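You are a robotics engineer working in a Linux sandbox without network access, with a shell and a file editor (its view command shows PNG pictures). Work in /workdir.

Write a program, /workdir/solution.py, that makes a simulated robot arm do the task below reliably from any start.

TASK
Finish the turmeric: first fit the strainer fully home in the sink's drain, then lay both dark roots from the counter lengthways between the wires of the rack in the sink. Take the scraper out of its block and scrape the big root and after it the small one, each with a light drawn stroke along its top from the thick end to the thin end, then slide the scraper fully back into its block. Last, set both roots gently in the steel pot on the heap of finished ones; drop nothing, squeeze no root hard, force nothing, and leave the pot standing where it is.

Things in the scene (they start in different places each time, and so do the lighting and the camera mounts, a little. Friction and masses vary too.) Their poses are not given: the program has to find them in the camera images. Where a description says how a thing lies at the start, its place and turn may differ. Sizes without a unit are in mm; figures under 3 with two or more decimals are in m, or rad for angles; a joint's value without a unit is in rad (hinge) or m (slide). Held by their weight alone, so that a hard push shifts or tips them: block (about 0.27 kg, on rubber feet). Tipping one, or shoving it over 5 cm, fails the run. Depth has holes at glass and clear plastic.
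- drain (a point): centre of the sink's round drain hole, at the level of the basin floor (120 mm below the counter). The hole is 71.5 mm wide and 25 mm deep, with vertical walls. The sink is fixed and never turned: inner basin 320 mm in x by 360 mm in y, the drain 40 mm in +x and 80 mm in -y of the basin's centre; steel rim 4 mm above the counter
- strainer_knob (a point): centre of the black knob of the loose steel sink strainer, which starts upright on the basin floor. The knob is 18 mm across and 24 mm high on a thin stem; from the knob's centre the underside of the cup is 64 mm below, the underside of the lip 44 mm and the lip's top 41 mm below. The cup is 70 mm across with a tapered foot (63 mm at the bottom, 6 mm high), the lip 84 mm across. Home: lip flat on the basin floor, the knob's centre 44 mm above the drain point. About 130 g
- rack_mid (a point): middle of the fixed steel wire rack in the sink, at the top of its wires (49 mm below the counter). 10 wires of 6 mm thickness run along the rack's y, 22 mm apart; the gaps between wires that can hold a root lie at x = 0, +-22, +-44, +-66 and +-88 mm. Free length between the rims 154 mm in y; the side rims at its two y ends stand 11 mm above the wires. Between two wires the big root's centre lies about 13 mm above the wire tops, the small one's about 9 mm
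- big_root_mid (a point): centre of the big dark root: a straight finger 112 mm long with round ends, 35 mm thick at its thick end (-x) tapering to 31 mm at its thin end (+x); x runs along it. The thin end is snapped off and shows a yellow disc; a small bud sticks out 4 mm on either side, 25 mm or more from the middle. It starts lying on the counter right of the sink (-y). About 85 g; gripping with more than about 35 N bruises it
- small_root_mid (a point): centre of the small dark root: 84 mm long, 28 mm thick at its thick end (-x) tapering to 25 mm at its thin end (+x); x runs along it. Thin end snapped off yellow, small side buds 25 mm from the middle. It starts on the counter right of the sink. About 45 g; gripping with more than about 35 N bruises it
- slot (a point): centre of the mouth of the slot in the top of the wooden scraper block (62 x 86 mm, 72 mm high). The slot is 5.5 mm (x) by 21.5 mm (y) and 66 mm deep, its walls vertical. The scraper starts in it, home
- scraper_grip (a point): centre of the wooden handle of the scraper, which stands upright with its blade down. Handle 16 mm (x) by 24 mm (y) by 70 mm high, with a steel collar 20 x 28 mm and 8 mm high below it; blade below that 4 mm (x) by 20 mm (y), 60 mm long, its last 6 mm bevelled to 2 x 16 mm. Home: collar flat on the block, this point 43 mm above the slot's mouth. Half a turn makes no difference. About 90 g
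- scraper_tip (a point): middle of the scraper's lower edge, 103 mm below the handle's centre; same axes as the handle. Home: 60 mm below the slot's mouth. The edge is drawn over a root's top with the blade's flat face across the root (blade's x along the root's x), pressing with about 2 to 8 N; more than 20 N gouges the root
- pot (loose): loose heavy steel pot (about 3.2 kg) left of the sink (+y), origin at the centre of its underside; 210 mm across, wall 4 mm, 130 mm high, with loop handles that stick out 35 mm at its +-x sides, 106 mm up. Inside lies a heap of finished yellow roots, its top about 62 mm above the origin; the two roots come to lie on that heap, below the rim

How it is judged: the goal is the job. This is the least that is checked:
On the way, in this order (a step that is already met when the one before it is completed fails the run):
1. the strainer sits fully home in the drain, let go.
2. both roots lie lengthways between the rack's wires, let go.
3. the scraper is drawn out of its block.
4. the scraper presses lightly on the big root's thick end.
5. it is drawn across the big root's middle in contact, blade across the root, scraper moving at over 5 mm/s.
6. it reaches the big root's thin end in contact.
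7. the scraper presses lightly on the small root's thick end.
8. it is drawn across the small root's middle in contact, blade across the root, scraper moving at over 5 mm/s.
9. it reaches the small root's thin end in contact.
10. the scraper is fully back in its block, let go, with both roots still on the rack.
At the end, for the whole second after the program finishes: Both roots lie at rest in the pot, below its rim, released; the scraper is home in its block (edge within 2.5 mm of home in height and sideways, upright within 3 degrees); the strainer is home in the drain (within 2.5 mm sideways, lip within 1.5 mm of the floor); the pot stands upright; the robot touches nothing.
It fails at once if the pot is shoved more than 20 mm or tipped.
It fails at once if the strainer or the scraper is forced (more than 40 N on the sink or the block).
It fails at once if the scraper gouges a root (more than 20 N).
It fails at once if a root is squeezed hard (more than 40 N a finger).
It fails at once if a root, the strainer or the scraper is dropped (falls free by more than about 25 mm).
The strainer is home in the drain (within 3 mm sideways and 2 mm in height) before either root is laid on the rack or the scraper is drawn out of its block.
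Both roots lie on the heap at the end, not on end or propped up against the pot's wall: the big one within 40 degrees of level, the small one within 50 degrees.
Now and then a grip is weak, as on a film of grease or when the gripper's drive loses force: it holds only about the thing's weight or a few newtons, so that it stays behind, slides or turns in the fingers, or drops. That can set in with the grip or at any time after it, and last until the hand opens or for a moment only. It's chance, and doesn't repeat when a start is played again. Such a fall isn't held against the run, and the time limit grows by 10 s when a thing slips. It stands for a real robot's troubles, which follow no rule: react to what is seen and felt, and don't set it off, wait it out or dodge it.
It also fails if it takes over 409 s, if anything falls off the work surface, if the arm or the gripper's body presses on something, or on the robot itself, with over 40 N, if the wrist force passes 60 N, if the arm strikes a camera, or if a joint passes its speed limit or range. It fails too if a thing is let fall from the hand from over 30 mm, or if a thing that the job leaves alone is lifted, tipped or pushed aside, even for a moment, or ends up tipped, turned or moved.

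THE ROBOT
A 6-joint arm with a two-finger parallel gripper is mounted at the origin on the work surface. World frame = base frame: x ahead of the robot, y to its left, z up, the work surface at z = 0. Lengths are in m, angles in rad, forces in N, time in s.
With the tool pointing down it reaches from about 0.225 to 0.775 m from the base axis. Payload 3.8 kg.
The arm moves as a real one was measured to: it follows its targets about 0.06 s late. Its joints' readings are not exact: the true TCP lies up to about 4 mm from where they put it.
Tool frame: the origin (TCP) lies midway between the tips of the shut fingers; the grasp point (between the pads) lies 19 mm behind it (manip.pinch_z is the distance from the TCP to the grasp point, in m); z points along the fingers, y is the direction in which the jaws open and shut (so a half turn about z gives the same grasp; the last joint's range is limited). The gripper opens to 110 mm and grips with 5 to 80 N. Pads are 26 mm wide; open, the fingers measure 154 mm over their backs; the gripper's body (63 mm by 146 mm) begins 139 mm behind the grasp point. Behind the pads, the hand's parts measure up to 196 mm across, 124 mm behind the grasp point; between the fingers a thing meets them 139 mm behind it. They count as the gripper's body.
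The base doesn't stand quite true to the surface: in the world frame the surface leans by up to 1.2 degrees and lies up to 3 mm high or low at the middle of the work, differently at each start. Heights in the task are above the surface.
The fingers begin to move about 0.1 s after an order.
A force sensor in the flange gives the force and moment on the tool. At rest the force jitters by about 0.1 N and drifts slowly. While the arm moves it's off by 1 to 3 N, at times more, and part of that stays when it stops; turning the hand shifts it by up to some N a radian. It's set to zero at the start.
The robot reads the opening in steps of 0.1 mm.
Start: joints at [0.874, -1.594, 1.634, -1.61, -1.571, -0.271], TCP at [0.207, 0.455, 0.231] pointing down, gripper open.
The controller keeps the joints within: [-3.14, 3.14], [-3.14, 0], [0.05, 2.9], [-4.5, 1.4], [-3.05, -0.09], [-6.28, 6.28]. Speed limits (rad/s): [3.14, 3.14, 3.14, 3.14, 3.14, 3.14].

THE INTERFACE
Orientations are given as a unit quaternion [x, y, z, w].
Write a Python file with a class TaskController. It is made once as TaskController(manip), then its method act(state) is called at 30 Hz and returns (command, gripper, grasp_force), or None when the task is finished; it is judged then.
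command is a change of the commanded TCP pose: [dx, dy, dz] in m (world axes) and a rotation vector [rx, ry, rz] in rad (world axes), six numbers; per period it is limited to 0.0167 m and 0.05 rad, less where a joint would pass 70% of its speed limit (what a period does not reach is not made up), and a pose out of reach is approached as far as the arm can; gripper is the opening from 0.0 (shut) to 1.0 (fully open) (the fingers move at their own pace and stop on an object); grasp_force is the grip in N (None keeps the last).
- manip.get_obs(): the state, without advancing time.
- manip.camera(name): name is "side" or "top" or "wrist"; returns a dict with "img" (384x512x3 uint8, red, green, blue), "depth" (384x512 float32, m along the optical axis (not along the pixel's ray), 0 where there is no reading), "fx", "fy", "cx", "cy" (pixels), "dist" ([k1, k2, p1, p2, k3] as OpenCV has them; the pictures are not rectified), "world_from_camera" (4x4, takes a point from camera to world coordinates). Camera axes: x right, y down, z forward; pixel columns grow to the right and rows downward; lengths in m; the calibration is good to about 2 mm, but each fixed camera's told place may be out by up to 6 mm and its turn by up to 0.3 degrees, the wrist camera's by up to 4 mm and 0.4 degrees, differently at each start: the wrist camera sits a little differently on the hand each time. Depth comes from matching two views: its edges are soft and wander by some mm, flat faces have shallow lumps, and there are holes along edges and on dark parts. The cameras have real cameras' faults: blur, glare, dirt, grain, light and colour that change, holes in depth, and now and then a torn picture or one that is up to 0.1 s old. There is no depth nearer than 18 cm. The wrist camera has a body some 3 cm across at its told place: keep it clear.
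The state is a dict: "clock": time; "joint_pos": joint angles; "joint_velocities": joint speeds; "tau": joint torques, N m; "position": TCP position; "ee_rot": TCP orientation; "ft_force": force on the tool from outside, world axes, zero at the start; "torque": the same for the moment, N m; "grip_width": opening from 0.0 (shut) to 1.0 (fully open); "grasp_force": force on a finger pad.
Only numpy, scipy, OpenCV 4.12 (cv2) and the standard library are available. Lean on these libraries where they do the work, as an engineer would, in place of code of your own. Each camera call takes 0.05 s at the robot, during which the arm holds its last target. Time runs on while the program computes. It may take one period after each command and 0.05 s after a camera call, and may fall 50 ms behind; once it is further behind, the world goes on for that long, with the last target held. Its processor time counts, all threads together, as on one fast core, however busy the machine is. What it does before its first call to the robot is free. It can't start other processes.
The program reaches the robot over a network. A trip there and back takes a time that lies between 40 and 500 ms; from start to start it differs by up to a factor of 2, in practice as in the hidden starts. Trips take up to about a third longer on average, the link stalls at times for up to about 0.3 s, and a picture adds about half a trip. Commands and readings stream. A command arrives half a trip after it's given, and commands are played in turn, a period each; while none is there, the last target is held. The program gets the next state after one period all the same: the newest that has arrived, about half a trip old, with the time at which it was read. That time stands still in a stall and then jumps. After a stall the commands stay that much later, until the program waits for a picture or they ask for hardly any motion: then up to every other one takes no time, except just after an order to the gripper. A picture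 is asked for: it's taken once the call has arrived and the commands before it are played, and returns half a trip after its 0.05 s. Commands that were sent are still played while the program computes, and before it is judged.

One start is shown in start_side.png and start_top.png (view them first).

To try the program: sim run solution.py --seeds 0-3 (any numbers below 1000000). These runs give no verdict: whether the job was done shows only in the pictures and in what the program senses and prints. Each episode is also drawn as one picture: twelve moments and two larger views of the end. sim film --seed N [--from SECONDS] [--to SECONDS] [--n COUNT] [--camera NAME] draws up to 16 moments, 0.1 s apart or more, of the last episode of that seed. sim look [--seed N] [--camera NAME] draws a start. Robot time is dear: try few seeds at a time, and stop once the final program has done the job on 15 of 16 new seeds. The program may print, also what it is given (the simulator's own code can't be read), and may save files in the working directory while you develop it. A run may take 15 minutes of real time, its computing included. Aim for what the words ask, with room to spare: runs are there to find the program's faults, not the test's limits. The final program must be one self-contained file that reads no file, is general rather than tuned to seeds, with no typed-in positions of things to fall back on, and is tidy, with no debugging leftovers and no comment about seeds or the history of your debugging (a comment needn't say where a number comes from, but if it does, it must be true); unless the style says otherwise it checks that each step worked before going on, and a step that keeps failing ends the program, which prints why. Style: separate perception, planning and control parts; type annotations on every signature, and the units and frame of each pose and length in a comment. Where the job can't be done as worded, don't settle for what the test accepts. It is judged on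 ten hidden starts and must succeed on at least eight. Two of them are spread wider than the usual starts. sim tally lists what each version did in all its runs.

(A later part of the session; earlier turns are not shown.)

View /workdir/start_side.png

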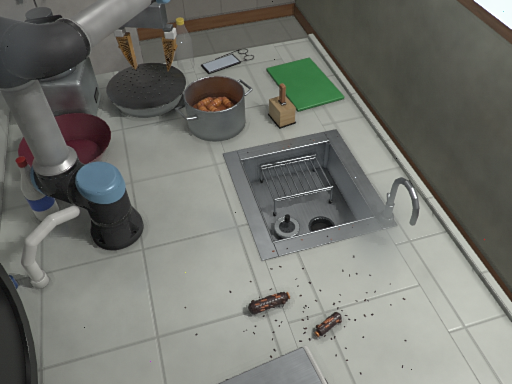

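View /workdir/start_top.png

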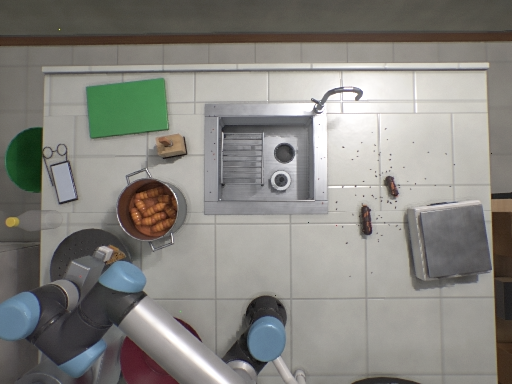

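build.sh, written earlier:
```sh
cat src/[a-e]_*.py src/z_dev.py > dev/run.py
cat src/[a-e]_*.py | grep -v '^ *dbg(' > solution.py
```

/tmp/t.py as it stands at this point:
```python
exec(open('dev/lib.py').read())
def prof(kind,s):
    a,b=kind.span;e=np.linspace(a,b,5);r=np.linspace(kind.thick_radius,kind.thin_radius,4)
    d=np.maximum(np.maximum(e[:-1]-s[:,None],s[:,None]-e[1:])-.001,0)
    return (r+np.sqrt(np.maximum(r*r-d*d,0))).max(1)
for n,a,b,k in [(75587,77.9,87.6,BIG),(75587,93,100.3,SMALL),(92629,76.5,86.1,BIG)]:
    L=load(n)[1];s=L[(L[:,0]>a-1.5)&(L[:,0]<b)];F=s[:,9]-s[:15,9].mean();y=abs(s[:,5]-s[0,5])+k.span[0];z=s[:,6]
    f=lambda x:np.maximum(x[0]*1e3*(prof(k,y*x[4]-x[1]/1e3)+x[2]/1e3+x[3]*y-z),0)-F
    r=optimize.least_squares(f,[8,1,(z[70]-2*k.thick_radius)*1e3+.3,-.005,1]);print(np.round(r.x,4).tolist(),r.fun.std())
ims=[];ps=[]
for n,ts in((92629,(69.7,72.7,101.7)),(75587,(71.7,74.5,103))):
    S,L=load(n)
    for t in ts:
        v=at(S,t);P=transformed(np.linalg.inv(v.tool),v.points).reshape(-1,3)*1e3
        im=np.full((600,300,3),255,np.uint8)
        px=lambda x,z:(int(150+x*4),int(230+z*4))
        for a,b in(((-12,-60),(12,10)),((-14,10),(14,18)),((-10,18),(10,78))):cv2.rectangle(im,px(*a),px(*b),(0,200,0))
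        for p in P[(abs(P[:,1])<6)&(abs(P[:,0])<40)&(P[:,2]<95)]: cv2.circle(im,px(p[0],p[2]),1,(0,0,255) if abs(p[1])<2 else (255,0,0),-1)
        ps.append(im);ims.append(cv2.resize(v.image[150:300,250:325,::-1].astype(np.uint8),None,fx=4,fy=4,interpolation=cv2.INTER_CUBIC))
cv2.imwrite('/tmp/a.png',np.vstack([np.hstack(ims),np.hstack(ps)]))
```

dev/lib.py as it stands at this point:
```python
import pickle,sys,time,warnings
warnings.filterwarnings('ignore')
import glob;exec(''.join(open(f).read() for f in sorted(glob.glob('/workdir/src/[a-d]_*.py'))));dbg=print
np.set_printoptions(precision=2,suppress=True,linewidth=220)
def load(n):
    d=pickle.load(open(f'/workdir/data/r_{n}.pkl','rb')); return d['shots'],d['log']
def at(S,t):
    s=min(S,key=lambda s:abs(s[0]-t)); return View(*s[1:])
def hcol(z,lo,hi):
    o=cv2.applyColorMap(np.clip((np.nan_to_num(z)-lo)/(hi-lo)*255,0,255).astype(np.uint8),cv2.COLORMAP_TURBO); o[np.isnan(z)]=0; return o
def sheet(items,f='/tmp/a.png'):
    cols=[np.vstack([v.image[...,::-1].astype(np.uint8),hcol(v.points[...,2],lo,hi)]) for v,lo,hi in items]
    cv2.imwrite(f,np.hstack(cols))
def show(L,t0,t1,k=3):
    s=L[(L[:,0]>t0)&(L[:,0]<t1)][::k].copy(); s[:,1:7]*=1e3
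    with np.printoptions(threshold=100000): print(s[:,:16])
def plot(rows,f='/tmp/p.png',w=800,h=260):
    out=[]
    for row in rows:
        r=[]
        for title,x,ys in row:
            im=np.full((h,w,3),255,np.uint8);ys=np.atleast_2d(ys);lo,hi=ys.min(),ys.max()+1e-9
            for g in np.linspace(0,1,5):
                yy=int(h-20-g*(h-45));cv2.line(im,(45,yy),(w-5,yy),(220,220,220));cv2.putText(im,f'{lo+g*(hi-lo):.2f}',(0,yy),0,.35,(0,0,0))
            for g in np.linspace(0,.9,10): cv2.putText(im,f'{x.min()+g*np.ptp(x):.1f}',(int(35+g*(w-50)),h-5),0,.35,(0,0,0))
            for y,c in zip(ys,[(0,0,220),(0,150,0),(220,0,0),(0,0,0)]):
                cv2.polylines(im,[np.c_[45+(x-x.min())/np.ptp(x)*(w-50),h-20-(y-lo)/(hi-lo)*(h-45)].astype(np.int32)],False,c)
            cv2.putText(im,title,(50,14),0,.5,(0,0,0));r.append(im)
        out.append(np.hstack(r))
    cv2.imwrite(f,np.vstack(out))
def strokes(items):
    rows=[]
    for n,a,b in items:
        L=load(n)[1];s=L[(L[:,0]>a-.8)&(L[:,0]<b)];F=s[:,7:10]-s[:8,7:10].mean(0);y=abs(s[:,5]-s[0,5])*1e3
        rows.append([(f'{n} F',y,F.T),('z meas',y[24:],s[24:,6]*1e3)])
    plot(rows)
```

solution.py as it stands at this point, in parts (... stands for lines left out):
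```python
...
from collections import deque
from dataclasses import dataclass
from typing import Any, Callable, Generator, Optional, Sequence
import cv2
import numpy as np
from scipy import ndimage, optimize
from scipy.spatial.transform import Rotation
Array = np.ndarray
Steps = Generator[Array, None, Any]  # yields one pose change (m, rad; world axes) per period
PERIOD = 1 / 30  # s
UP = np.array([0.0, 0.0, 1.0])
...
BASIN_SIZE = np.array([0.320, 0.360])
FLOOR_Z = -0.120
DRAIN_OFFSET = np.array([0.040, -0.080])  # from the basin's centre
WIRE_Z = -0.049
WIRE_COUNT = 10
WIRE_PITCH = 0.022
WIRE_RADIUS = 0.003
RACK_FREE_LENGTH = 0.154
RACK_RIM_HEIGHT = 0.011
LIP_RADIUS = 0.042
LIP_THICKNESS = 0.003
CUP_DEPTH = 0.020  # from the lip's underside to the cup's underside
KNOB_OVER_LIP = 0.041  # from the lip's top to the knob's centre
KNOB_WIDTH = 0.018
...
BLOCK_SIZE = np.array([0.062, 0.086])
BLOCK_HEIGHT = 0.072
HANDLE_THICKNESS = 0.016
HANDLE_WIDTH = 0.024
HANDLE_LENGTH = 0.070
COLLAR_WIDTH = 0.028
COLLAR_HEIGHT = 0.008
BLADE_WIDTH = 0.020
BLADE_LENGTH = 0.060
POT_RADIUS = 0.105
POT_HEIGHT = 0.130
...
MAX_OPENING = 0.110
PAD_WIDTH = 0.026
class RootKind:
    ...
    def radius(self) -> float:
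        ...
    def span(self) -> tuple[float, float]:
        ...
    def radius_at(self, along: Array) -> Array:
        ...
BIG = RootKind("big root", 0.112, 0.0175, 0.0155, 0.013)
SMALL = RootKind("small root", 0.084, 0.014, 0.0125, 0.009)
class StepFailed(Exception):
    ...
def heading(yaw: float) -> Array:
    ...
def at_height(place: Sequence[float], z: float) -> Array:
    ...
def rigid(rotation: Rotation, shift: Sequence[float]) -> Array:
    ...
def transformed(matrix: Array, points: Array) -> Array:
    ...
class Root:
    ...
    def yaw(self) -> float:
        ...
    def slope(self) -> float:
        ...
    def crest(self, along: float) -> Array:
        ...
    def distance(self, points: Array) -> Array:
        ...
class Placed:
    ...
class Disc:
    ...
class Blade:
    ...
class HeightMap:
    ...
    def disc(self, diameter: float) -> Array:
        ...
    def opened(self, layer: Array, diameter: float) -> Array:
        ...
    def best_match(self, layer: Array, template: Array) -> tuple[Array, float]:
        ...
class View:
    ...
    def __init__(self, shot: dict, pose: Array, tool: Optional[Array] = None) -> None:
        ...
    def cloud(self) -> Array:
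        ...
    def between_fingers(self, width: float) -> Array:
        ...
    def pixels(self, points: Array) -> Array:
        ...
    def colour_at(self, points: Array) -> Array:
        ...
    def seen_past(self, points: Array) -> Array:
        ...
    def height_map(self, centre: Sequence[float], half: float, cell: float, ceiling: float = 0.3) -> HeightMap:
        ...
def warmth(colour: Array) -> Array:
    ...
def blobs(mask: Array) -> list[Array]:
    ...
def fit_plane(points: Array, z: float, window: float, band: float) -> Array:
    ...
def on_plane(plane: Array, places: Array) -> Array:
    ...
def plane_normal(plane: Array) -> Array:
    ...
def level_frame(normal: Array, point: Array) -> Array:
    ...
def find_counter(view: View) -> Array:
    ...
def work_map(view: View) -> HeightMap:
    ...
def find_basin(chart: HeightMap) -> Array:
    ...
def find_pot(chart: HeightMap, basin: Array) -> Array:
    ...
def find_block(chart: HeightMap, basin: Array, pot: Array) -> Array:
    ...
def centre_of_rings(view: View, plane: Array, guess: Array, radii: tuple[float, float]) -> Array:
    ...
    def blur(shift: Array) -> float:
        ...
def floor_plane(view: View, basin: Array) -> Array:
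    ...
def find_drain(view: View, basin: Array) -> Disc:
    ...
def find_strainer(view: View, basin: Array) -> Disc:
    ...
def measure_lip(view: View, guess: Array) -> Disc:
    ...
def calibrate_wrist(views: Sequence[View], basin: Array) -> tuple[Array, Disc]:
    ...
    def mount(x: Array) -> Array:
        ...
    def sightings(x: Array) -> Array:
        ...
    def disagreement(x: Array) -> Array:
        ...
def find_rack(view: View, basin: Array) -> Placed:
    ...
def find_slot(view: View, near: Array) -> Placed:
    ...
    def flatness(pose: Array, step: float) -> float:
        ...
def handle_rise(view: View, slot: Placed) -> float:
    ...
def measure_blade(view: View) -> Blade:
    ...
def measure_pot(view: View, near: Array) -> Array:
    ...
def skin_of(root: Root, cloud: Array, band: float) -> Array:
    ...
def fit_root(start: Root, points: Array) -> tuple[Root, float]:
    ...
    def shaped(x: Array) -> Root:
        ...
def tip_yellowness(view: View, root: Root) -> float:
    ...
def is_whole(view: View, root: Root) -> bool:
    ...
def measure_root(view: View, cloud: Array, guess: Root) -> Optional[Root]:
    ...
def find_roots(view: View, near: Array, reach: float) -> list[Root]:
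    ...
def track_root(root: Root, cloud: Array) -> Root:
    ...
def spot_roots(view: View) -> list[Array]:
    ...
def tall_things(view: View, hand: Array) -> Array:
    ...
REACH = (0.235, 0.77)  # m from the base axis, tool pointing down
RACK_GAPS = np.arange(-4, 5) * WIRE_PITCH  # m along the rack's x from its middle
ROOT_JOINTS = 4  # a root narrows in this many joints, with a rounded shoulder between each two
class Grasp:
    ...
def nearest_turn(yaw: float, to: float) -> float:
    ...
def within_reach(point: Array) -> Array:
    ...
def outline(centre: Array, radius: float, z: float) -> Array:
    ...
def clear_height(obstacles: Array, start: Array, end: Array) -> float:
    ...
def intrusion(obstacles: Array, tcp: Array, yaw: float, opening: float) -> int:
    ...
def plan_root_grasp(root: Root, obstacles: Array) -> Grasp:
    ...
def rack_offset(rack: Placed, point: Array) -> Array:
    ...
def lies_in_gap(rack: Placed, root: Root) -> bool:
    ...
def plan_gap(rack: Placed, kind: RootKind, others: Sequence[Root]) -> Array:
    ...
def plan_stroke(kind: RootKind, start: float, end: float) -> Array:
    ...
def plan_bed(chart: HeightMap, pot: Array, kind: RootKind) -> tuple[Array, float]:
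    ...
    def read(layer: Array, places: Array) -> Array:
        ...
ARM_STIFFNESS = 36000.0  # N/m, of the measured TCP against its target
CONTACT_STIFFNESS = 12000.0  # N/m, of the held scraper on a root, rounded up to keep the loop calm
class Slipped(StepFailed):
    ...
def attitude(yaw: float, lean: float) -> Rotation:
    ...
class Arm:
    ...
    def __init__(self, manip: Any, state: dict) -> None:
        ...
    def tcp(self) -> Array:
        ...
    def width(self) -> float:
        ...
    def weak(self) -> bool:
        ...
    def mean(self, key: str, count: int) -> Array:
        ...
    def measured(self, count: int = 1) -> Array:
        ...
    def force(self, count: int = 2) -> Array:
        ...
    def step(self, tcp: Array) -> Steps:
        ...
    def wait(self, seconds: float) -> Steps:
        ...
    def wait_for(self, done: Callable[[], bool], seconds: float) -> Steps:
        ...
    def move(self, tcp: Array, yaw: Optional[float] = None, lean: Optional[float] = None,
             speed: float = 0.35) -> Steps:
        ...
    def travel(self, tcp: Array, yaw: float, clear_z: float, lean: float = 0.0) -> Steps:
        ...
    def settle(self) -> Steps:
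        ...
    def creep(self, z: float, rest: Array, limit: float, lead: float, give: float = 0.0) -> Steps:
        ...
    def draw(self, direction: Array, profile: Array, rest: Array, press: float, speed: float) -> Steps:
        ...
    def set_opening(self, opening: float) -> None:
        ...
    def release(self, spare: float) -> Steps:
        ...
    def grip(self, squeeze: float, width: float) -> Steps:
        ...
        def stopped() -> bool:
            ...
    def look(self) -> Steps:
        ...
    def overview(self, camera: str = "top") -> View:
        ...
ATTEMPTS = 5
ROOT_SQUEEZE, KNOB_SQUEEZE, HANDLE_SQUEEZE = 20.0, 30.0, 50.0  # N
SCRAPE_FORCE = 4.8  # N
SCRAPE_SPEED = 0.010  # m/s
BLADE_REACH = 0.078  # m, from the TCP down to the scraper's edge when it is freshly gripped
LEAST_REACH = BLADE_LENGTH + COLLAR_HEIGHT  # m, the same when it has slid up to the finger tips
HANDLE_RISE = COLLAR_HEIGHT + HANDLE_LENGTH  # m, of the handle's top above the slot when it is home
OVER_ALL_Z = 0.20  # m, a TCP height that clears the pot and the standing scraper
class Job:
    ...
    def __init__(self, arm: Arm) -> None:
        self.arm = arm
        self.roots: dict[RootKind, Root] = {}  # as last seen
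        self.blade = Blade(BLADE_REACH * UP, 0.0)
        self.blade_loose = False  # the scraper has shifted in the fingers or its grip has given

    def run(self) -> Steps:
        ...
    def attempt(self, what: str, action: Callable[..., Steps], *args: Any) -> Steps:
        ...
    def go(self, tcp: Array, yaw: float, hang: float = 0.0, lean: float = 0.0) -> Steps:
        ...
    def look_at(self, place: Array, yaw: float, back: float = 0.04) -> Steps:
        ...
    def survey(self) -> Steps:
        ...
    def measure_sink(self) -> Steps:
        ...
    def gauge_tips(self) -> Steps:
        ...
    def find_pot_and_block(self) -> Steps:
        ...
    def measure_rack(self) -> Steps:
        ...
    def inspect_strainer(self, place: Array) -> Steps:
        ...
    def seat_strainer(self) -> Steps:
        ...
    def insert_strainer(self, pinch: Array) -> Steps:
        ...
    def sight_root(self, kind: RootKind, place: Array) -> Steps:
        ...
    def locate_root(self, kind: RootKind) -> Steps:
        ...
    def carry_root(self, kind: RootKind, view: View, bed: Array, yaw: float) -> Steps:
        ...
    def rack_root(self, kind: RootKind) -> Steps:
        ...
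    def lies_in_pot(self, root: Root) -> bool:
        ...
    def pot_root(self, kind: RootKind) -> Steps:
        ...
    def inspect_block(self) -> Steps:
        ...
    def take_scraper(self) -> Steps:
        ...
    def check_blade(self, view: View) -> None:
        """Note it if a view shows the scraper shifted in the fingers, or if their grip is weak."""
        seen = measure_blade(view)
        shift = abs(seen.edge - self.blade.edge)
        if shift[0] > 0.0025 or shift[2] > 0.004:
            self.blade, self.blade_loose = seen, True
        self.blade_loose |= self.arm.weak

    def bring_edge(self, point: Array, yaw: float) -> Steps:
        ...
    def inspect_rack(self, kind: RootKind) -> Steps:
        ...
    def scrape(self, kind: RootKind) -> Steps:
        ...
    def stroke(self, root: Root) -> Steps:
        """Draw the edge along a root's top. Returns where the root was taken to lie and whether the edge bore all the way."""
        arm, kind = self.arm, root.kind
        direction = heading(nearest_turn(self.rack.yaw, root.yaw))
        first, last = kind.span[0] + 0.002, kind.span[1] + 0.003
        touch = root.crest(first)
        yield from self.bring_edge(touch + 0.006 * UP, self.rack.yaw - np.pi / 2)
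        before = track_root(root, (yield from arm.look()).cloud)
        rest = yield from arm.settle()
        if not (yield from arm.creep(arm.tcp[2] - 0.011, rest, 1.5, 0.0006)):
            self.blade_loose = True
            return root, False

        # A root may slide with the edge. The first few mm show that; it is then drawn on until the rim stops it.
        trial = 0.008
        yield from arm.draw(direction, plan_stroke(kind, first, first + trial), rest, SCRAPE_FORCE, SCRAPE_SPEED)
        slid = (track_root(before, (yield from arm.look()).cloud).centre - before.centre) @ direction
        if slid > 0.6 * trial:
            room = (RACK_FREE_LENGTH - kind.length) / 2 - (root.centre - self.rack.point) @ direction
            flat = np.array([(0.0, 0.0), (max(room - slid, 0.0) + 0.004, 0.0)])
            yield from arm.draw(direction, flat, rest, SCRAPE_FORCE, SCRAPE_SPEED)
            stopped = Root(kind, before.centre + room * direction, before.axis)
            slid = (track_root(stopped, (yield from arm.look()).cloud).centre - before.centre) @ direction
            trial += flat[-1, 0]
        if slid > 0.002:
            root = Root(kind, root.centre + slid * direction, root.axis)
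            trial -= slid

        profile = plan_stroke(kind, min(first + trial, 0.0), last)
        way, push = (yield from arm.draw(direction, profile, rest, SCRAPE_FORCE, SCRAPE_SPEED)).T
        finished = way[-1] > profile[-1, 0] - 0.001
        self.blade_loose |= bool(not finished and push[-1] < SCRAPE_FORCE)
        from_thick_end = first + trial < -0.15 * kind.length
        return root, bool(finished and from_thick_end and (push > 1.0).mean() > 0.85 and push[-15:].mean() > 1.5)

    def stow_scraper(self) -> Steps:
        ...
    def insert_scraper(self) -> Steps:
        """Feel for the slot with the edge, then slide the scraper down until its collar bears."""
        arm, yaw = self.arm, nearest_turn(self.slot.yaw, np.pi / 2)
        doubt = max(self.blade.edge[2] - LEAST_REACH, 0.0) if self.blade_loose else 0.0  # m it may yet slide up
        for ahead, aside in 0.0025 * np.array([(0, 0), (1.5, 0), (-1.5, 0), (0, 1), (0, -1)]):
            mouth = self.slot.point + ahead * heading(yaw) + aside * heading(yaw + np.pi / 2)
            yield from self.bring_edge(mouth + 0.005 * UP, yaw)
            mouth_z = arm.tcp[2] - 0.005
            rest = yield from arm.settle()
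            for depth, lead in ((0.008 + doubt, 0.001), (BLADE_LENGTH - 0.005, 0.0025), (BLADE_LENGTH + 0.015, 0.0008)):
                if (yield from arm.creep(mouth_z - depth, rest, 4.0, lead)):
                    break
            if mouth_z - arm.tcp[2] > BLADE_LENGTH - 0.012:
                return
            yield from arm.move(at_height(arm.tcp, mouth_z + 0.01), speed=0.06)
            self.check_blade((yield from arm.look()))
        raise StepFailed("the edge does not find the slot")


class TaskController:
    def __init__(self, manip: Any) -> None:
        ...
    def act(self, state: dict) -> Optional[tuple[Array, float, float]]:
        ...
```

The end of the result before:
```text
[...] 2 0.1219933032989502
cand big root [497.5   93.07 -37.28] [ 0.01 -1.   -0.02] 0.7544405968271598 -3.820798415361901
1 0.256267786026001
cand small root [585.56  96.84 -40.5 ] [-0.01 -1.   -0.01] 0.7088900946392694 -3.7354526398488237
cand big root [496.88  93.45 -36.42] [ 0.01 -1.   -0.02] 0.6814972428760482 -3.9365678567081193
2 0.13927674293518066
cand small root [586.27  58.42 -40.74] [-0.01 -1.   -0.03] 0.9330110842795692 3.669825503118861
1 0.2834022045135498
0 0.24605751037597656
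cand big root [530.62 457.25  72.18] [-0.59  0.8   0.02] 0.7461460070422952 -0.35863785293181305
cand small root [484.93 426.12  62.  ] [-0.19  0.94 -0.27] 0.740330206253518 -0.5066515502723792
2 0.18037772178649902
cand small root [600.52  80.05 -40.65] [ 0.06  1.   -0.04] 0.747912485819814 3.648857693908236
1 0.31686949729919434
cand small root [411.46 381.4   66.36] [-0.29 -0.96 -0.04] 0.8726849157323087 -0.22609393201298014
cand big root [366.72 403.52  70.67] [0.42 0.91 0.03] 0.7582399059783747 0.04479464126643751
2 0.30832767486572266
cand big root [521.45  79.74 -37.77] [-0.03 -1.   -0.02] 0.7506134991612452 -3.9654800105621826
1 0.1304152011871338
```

```bash
cd /workdir; cat > /tmp/e.py <<'EOF'
exec(open('dev/ed.py').read())
sub(E,'''shift[0] > 0.0025 or shift[2] > 0.004:
            self.blade, self.blade_loose = seen, True
''','''shift[0] > 0.003 or shift[2] > 0.008 or self.blade_loose:
            self.blade, self.blade_loose = seen, True
        self.hover = 0.005 + max(seen.edge[2] - self.blade.edge[2], 0.0) + 0.003 * self.blade_loose
''')
sub(E,'''or its grip has given
''','''or its grip has given
        self.hover = 0.0  # m, how far above a surface the edge must begin to feel its way
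''')
sub(E,'touch + 0.006 * UP','touch + self.hover * UP')
sub(E,'arm.tcp[2] - 0.011','arm.tcp[2] - self.hover - 0.005')
sub(E,'mouth + 0.005 * UP','mouth + self.hover * UP')
sub(E,'mouth_z = arm.tcp[2] - 0.005','mouth_z = arm.tcp[2] - self.hover')
EOF
python3 /tmp/e.py; sh build.sh; time sim run dev/run.py --seeds 4-7
```

```text
seed 4: ran (15.07 s, 0.17 s of it while the program computed)
  peaks (forces smoothed over 0.04 s; joint_speed as a share of its limit): {'wrist_N': 3.38, 'joint_speed': 0.41}
  printed:
       0.4 s  done: survey the counter
    Traceback (most recent call last):
      File "/workdir/dev/run.py", line 1479, in act
        out = super().act(st)
      File "/workdir/dev/run.py", line 1454, in act
        command = next(self.steps)
      File "/workdir/dev/run.py", line 1045, in run
        yield from self.attempt("measure the sink", self.measure_sink)
      File "/workdir/dev/run.py", line 1063, in attempt
        yield from action(*args)
      File "/workdir/dev/run.py", line 1106, in measure_sink
        fix, drain = calibrate_wrist(views, self.basin)
                     ~~~~~~~~~~~~~~~^^^^^^^^^^^^^^^^^^^
      File "/workdir/dev/run.py", line 417, in calibrate_wrist
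        lips = [find_strainer(view, basin, 0.15) for view in views]
                ~~~~~~~~~~~~~^^^^^^^^^^^^^^^^^^^
    TypeError: find_strainer() takes 2 positional arguments but 3 were given
    
    saved data/r_92629.pkl
seed 5: ran (15.21 s, 0.14 s of it while the program computed)
  peaks (forces smoothed over 0.04 s; joint_speed as a share of its limit): {'wrist_N': 2.64, 'joint_speed': 0.41}
  printed:
       0.4 s  done: survey the counter
    Traceback (most recent call last):
      File "/workdir/dev/run.py", line 1479, in act
        out = super().act(st)
      File "/workdir/dev/run.py", line 1454, in act
        command = next(self.steps)
      File "/workdir/dev/run.py", line 1045, in run
        yield from self.attempt("measure the sink", self.measure_sink)
      File "/workdir/dev/run.py", line 1063, in attempt
        yield from action(*args)
      File "/workdir/dev/run.py", line 1106, in measure_sink
        fix, drain = calibrate_wrist(views, self.basin)
                     ~~~~~~~~~~~~~~~^^^^^^^^^^^^^^^^^^^
      File "/workdir/dev/run.py", line 417, in calibrate_wrist
        lips = [find_strainer(view, basin, 0.15) for view in views]
                ~~~~~~~~~~~~~^^^^^^^^^^^^^^^^^^^
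    TypeError: find_strainer() takes 2 positional arguments but 3 were given
    
    saved data/r_71293.pkl
seed 6: ran (15.59 s, 0.17 s of it while the program computed)
  peaks (forces smoothed over 0.04 s; joint_speed as a share of its limit): {'wrist_N': 2.0, 'joint_speed': 0.41}
  printed:
       0.4 s  done: survey the counter
    Traceback (most recent call last):
      File "/workdir/dev/run.py", line 1479, in act
        out = super().act(st)
      File "/workdir/dev/run.py", line 1454, in act
        command = next(self.steps)
      File "/workdir/dev/run.py", line 1045, in run
        yield from self.attempt("measure the sink", self.measure_sink)
      File "/workdir/dev/run.py", line 1063, in attempt
        yield from action(*args)
      File "/workdir/dev/run.py", line 1106, in measure_sink
        fix, drain = calibrate_wrist(views, self.basin)
                     ~~~~~~~~~~~~~~~^^^^^^^^^^^^^^^^^^^
      File "/workdir/dev/run.py", line 417, in calibrate_wrist
        lips = [find_strainer(view, basin, 0.15) for view in views]
                ~~~~~~~~~~~~~^^^^^^^^^^^^^^^^^^^
    TypeError: find_strainer() takes 2 positional arguments but 3 were given
    
    saved data/r_11182.pkl
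seed 7: ran (14.92 s, 0.23 s of it while the program computed)
  peaks (forces smoothed over 0.04 s; joint_speed as a share of its limit): {'wrist_N': 1.69, 'joint_speed': 0.41}
  printed:
       0.3 s  done: survey the counter
    Traceback (most recent call last):
      File "/workdir/dev/run.py", line 1479, in act
        out = super().act(st)
      File "/workdir/dev/run.py", line 1454, in act
        command = next(self.steps)
      File "/workdir/dev/run.py", line 1045, in run
        yield from self.attempt("measure the sink", self.measure_sink)
      File "/workdir/dev/run.py", line 1063, in attempt
        yield from action(*args)
      File "/workdir/dev/run.py", line 1106, in measure_sink
        fix, drain = calibrate_wrist(views, self.basin)
                     ~~~~~~~~~~~~~~~^^^^^^^^^^^^^^^^^^^
      File "/workdir/dev/run.py", line 417, in calibrate_wrist
        lips = [find_strainer(view, basin, 0.15) for view in views]
                ~~~~~~~~~~~~~^^^^^^^^^^^^^^^^^^^
    TypeError: find_strainer() takes 2 positional arguments but 3 were given
    
    saved data/r_20663.pkl
seed 4 drawn, picture: /workdir/pics/film_11_4.png
seed 5 drawn, picture: /workdir/pics/film_11_5.png
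seed 6 drawn, picture: /workdir/pics/film_11_6.png
seed 7 drawn, picture: /workdir/pics/film_11_7.png
4 run

real	0m24.209s
user	0m0.037s
sys	0m0.008s
```

```bash
cd /workdir; sed -i 's/find_strainer(view, basin, 0.15)/find_strainer(view, basin)/' src/b_perception.py; wc -l src/*; grep -h '^ *def ' src/[a-e]*.py | sort | uniq -d; sh build.sh; python3 -c "
exec(open('dev/lib.py').read())
for n in (92629,71293,11182,20663):
  S,L=load(n);v=View(*S[1][1:]);b=find_basin(work_map(v));M,d=calibrate_wrist([View(*s[1:]) for s in S[2:5]],b);print(M[:3,3]*1e3,Rotation.from_matrix(M[:3,:3]).as_rotvec()*1e3,d.centre*1e3,np.array(spot_roots(v))[:3].ravel()*1e3)
" && sim run dev/run.py --seeds 4-5
```

```text
  117 src/a_head.py
  561 src/b_perception.py
  136 src/c_planning.py
  195 src/d_control.py
  451 src/e_job.py
   32 src/z_dev.py
 1492 total
[-1.19  0.39  0.  ] [ 0.92 -2.4  -5.74] [ 621.06  -76.11 -126.77] [ 477.58 -423.9    22.12  496.77 -339.99   13.71  601.58  266.47   28.73]
[0.73 1.47 0.  ] [ -0.2   -0.1  -11.62] [ 608.24  -76.26 -122.16] [ 590.73 -288.37   24.43  386.61 -332.97   18.88]
[-1.9   1.23  0.  ] [ 1.83 -1.79 -8.  ] [ 608.    -82.41 -122.82] [ 435.85 -313.26   26.14  538.03 -442.65   16.61  342.52  418.93   43.54]
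[-2.48 -0.52  0.  ] [-1.22 -3.79 -5.94] [ 602.16  -90.   -121.  ] [ 530.5   352.09   20.25  360.63 -333.7    17.19  490.72 -438.03   13.55]
seed 4: ran (234.82 s, 1.88 s of it while the program computed)
  peaks (forces smoothed over 0.04 s; joint_speed as a share of its limit): {'wrist_N': 17.0, 'joint_speed': 0.44}
  printed:
       0.4 s  done: survey the counter
        13.1 fix [-1.21  0.33  0.  ] [ 0.72 -2.28 -6.57] [ 621.04  -76.06 -126.79] [  2.8   -3.54 999.99]
      13.1 s  done: measure the sink
        19.6 gauge -1.449 4.248
      20.1 s  done: gauge the finger tips
        20.2 pot, block [512. 472.] [624. 308.]
      20.2 s  done: find the pot and the block
        22.3 lip [-132.65   15.65   23.57] [  1.47  -3.25 999.99] 20.425
        36.9 seated [0.   0.   1.79] 0.005 -0.351
        39.4 lip [-0.65  0.14  3.93] [  3.99   0.3  999.99] 0.297
      39.4 s  done: seat the strainer
        41.2 rack [-80.99 170.79  70.23] 91.75
      41.2 s  done: measure the rack
        44.1 cand small root [ 503.64 -337.34   14.66] [-0.77  0.64 -0.01] 0.719 -3.287
        44.1 cand big root [ 483.64 -428.78   17.51] [-0.99  0.11 -0.01] 0.719 -3.757
        44.1 grasp 57.0 -0.107 False
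        54.8 set down 0.999 [ 0.31 -0.2   1.11] 0.0
        56.9 cand big root [497.24  93.59 -37.33] [ 0.02 -1.   -0.02] 0.775 3.996
        56.9 racked [-43.17   0.62  12.44]
      56.9 s  done: lay the big root on the rack
        59.7 cand small root [ 504.   -338.2    13.94] [-0.77  0.63 -0.  ] 0.772 -3.485
        59.7 grasp 50.5 -0.688 False
        70.3 set down 2.455 [-0.03 -0.2   1.19] 0.0
        72.5 cand small root [585.06  96.83 -40.42] [ 0.01 -1.   -0.02] 0.692 -3.736
        72.5 cand big root [496.34  93.6  -36.37] [ 0.02 -1.   -0.01] 0.677 -4.393
        72.5 racked [44.71  1.18  9.34]
      72.5 s  done: lay the small root on the rack
        76.9 slot [622.15 312.83  71.63] 1.134 -0.017
        82.4 blade [ 3.3   0.   69.08] -0.007
        85.8 blade [ 4.26  0.   80.45] 0.004
        85.8 cand big root [496.9   94.12 -38.07] [ 0.03 -1.   -0.02] 0.711 4.529
      85.8 s  failed to scrape the big root: the scraper is not held firmly
        88.8 blade [ 3.89  0.   69.97] 0.002
        88.8 slot moved [-1.53 -2.88 -0.16] 0.007
        107.9 inserted 51.883 [-0.49 -0.82  6.19]
        110.4 slot [620.55 309.81  71.61] 1.139 0.101
        111.4 slot [620.55 309.82  71.6 ] 1.137 0.026
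        117.0 blade [ 0.88  0.   71.34] 0.013
        120.4 blade [ 1.04  0.   78.84] 0.013
        120.4 cand big root [497.15  94.15 -38.25] [ 0.03 -1.   -0.02] 0.698 -3.893
        126.3 touch 1.335
        128.0 slid -1.099
        136.1 stroke 1.636 5.423 [3.4 3.3 3.2 3.7 3.6 3.4 3.7 4.2 5.3 3.4 1.6 3.1 3.5 3.7 3.9 4.8 4.3 2.3 2.  3.2 3.4 3.  4.5 4.7 2.4 2.2 3.3 2.8 3.4]
        137.7 blade [ 0.99  0.   78.84] 0.013
        137.7 cand big root [497.29  92.97 -38.35] [ 0.03 -1.   -0.03] 0.706 3.865
     137.7 s  done: scrape the big root
        140.8 blade [ 0.68  0.   78.36] 0.011
        140.8 cand small root [585.38  97.3  -41.55] [-0.01 -1.   -0.02] 0.724 -3.596
        146.6 touch 1.118
        148.4 slid -0.924
        154.3 stroke 1.802 4.758 [3.2 3.2 3.1 3.1 3.2 4.4 4.2 2.5 2.4 3.3 3.2 4.3 2.8 2.2 2.7 2.8 3.9 3.4 2.1 2.3 2.9]
        155.8 blade [ 1.2   0.   78.82] 0.014
        155.8 cand small root [585.19  97.49 -41.64] [ 0.02 -1.   -0.02] 0.748 -4.006
     155.8 s  done: scrape the small root
        158.6 blade [ 0.95  0.   72.31] 0.015
        158.6 slot moved [-0.34  0.13 -0.06] -0.002
        178.2 inserted 60.073 [-1.69 -1.11  4.8 ]
        180.6 slot [620.55 309.88  71.66] 1.136 0.102
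     180.6 s  done: put the scraper back
        182.4 bed [506.92 462.67] [24.   -4.   73.49] -1.047
        186.7 cand big root [497.25  93.53 -37.38] [ 0.02 -1.   -0.02] 0.758 4.102
        186.7 cand small root [585.08  97.09 -41.27] [-0.01 -1.   -0.02] 0.813 -3.941
        186.7 grasp 57.0 -1.548 False
        204.4 set down 1.099 [-0.14  0.62  0.86] 0.0
        207.0 cand big root [529.74 459.12  72.37] [-0.59  0.81 -0.07] 0.729 -0.23
     207.0 s  done: set the big root in the pot
        208.3 bed [506.77 462.61] [-36.    -4.    72.26] 1.309
        212.8 cand small root [585.25  96.17 -40.72] [ 0.02 -1.   -0.02] 0.747 3.828
        212.8 grasp 50.5 -1.555 False
        229.9 set down 1.439 [ 0.75 -0.68  1.66] 0.382
        232.3 cand big root [529.47 459.08  71.88] [-0.58  0.81 -0.06] 0.801 -1.27
        232.3 cand small root [472.4  457.67  71.19] [0.18 0.98 0.04] 0.749 0.445
     232.3 s  done: set the small root in the pot
        hold 25.6-36.9 width 14.9 [14.9,14.9] force 30.0 [30.0@36.2,30.0]
        hold 46.4-54.8 width 31.0 [31.0,31.0] force 19.9 [19.9@48.4,19.9]
        hold 62.2-70.3 width 24.6 [24.6,24.6] force 20.0 [20.0@64.5,20.0]
        hold 80.2-107.9 width 13.8 [13.8,13.8] force 50.0 [50.0@84.0,50.0]
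        hold 114.7-178.2 width 13.9 [13.9,13.9] force 50.0 [50.0@157.9,50.0]
        hold 192.9-204.4 width 31.1 [31.1,31.1] force 19.9 [19.9@196.7,19.9]
        hold 219.0-229.9 width 24.6 [24.6,24.6] force 20.0 [20.0@219.3,20.0]
    saved data/r_92629.pkl
seed 5: ran (196.19 s, 2.08 s of it while the program computed)
  peaks (forces smoothed over 0.04 s; joint_speed as a share of its limit): {'wrist_N': 8.54, 'joint_speed': 0.42}
  printed:
       0.4 s  done: survey the counter
        13.2 fix [0.81 1.49 0.  ] [ -0.26  -0.62 -11.29] [ 608.26  -76.3  -122.15] [  2.08  -3.37 999.99]
      13.2 s  done: measure the sink
        20.3 gauge -1.201 3.392
      20.8 s  done: gauge the finger tips
        20.9 pot, block [448. 480.] [616. 332.]
      20.9 s  done: find the pot and the block
        23.1 lip [-128.85   21.83   23.58] [  -1.96   -2.4  1000.  ] 20.531
        38.0 seated [0. 0. 2.] 0.002 -0.579
        40.4 lip [-0.66 -0.08  3.89] [  1.13   3.69 999.99] 0.368
      40.4 s  done: seat the strainer
        42.1 rack [-86.41 174.63  70.01] 91.75
      42.1 s  done: measure the rack
        44.8 cand big root [ 592.3  -284.77   17.53] [ 0.94  0.34 -0.01] 0.749 3.274
        44.8 grasp 57.0 0.345 False
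        55.0 set down 1.353 [0.18 0.22 1.28] 0.0
        57.2 cand big root [479.21  97.08 -37.37] [-0.02  1.   -0.02] 0.785 -3.867
        57.2 racked [-42.89   0.47  12.62]
      57.2 s  done: lay the big root on the rack
        60.0 cand small root [ 386.55 -334.18   13.65] [1.   0.01 0.01] 0.726 3.242
        60.0 grasp 50.5 0.012 False
        70.3 set down 6.039 [ 0.64 -1.01 -1.66] 4.65
        72.6 cand small root [567.36 100.17 -40.49] [ 0.01  1.   -0.02] 0.789 -4.223
        72.6 cand big root [478.27  97.68 -36.41] [ 0.03 -1.    0.07] 0.672 -0.329
        72.6 racked [45.31  0.87  9.5 ]
      72.6 s  done: lay the small root on the rack
        76.8 slot [611.91 337.46  71.87] 1.944 0.362
        82.4 blade [ 1.33  0.   81.  ] -0.0
        86.8 blade [ 0.6   0.   78.09] -0.008
        86.8 cand big root [478.93  97.37 -38.25] [-0.02  1.   -0.02] 0.723 -3.704
        90.1 touch 4.502
        91.8 slid -0.372
        100.1 stroke 2.968 4.32 [3.6 3.6 3.7 3.2 3.5 3.8 4.  4.  4.3 3.8 3.  3.5 3.5 3.5 3.6 4.  3.4 3.1 3.2 4.1 3.7 3.6 3.6 3.2 3.  3.8 3.5 3.2 3.3 3.4]
        101.7 blade [ 1.42  0.   78.  ] 0.0
        101.7 cand big root [478.9   97.04 -38.51] [-0.03  1.   -0.02] 0.803 -4.084
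     101.7 s  done: scrape the big root
        104.8 blade [ 1.07  0.   78.04] -0.003
        104.8 cand small root [567.01 101.08 -41.72] [ 0.    1.   -0.02] 0.83 -3.568
        108.2 touch 4.433
        109.9 slid 0.342
        115.9 stroke 2.584 3.919 [3.6 3.7 3.6 3.4 3.  3.3 3.1 3.6 3.1 3.5 3.9 3.  3.3 3.7 3.2 3.1 3.2 3.1 3.1 3.1 2.7]
        117.4 blade [ 1.1   0.   78.04] -0.003
        117.4 cand small root [567.26 100.78 -41.71] [ 0.01  1.   -0.02] 0.781 -4.118
     117.4 s  done: scrape the small root
        121.2 blade [ 1.78  0.   81.98] 0.002
        121.2 slot moved [ 0.34 -0.34 -0.01] -0.013
        143.2 inserted 57.289 [0.06 0.14 4.85]
        145.6 slot [612.18 337.11  71.91] 1.926 0.656
     145.6 s  done: put the scraper back
        147.6 bed [436.72 470.54] [-16.   -20.    73.44] -0.262
        151.8 cand small root [568.14 101.45 -41.43] [ 0.03  1.   -0.02] 0.809 -4.068
        151.8 cand big root [479.28  96.97 -37.33] [-0.02  1.   -0.01] 0.773 -3.68
        151.8 grasp 57.0 -1.552 False
        170.4 set down 1.169 [-0.35  0.11  0.93] 0.0
        173.9 cand big root [422.58 452.22  72.  ] [ 0.95 -0.3   0.03] 0.738 0.352
     173.9 s  done: set the big root in the pot
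        175.2 bed [436.52 470.46] [ 8.  36.  70.2] -1.309
        179.5 cand small root [567.3  100.49 -40.52] [ 0.01  1.   -0.02] 0.725 -4.106
        179.5 grasp 50.5 1.565 False
        190.7 set down 2.771 [ 0.95 -0.39  1.15] 0.133
        193.4 cand small root [439.46 506.46  70.36] [ 0.28 -0.96 -0.02] 0.712 0.09
        193.4 cand big root [423.4  450.85  72.81] [-0.95  0.32  0.02] 0.746 -0.078
     193.4 s  done: set the small root in the pot
        hold 26.5-38.0 width 14.9 [14.9,14.9] force 30.0 [30.0@32.7,30.0]
        hold 47.0-55.0 width 31.0 [31.0,31.0] force 19.9 [19.9@48.8,19.9]
        hold 62.3-70.3 width 24.6 [24.2,25.8] force 20.0 [3.9@65.4,20.0]
        hold 80.2-143.2 width 15.1 [13.7,15.6] force 15.3 [6.5@80.5,50.0]
        hold 158.2-170.4 width 30.6 [30.6,30.6] force 19.9 [19.9@170.4,19.9]
        hold 182.5-190.7 width 24.1 [24.1,24.1] force 20.0 [20.0@182.8,20.0]
    saved data/r_71293.pkl
seed 4 drawn, picture: /workdir/pics/film_13_4.png
seed 5 drawn, picture: /workdir/pics/film_13_5.png
2 run
```

```bash
cd /workdir; python3 -c "
exec(open('dev/lib.py').read())
S,L=load(71293);rows=[]
for a,b in((61,71),(79,88)):
    s=L[(L[:,0]>a)&(L[:,0]<b)];rows.append([('grip N, width',s[:,0],[s[:,14],np.minimum(s[:,13],30)]),('z',s[:,0],s[:,6]*1e3)])
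plot(rows)
S4,L=load(92629)
ims=[]
for v in(at(S4,76.9),at(S4,88.8),at(S4,110.4),at(S,76.8)):
    ims.append(np.vstack([cv2.resize(a[20:200,190:330],None,fx=2.857,fy=2.5) for a in(v.image[...,::-1].astype(np.uint8),hcol(v.points[...,2],0,.16))]))
cv2.imwrite('/tmp/a.png',np.vstack([cv2.imread('/tmp/p.png'),np.hstack(ims)]))
"
```

View /tmp/a.png

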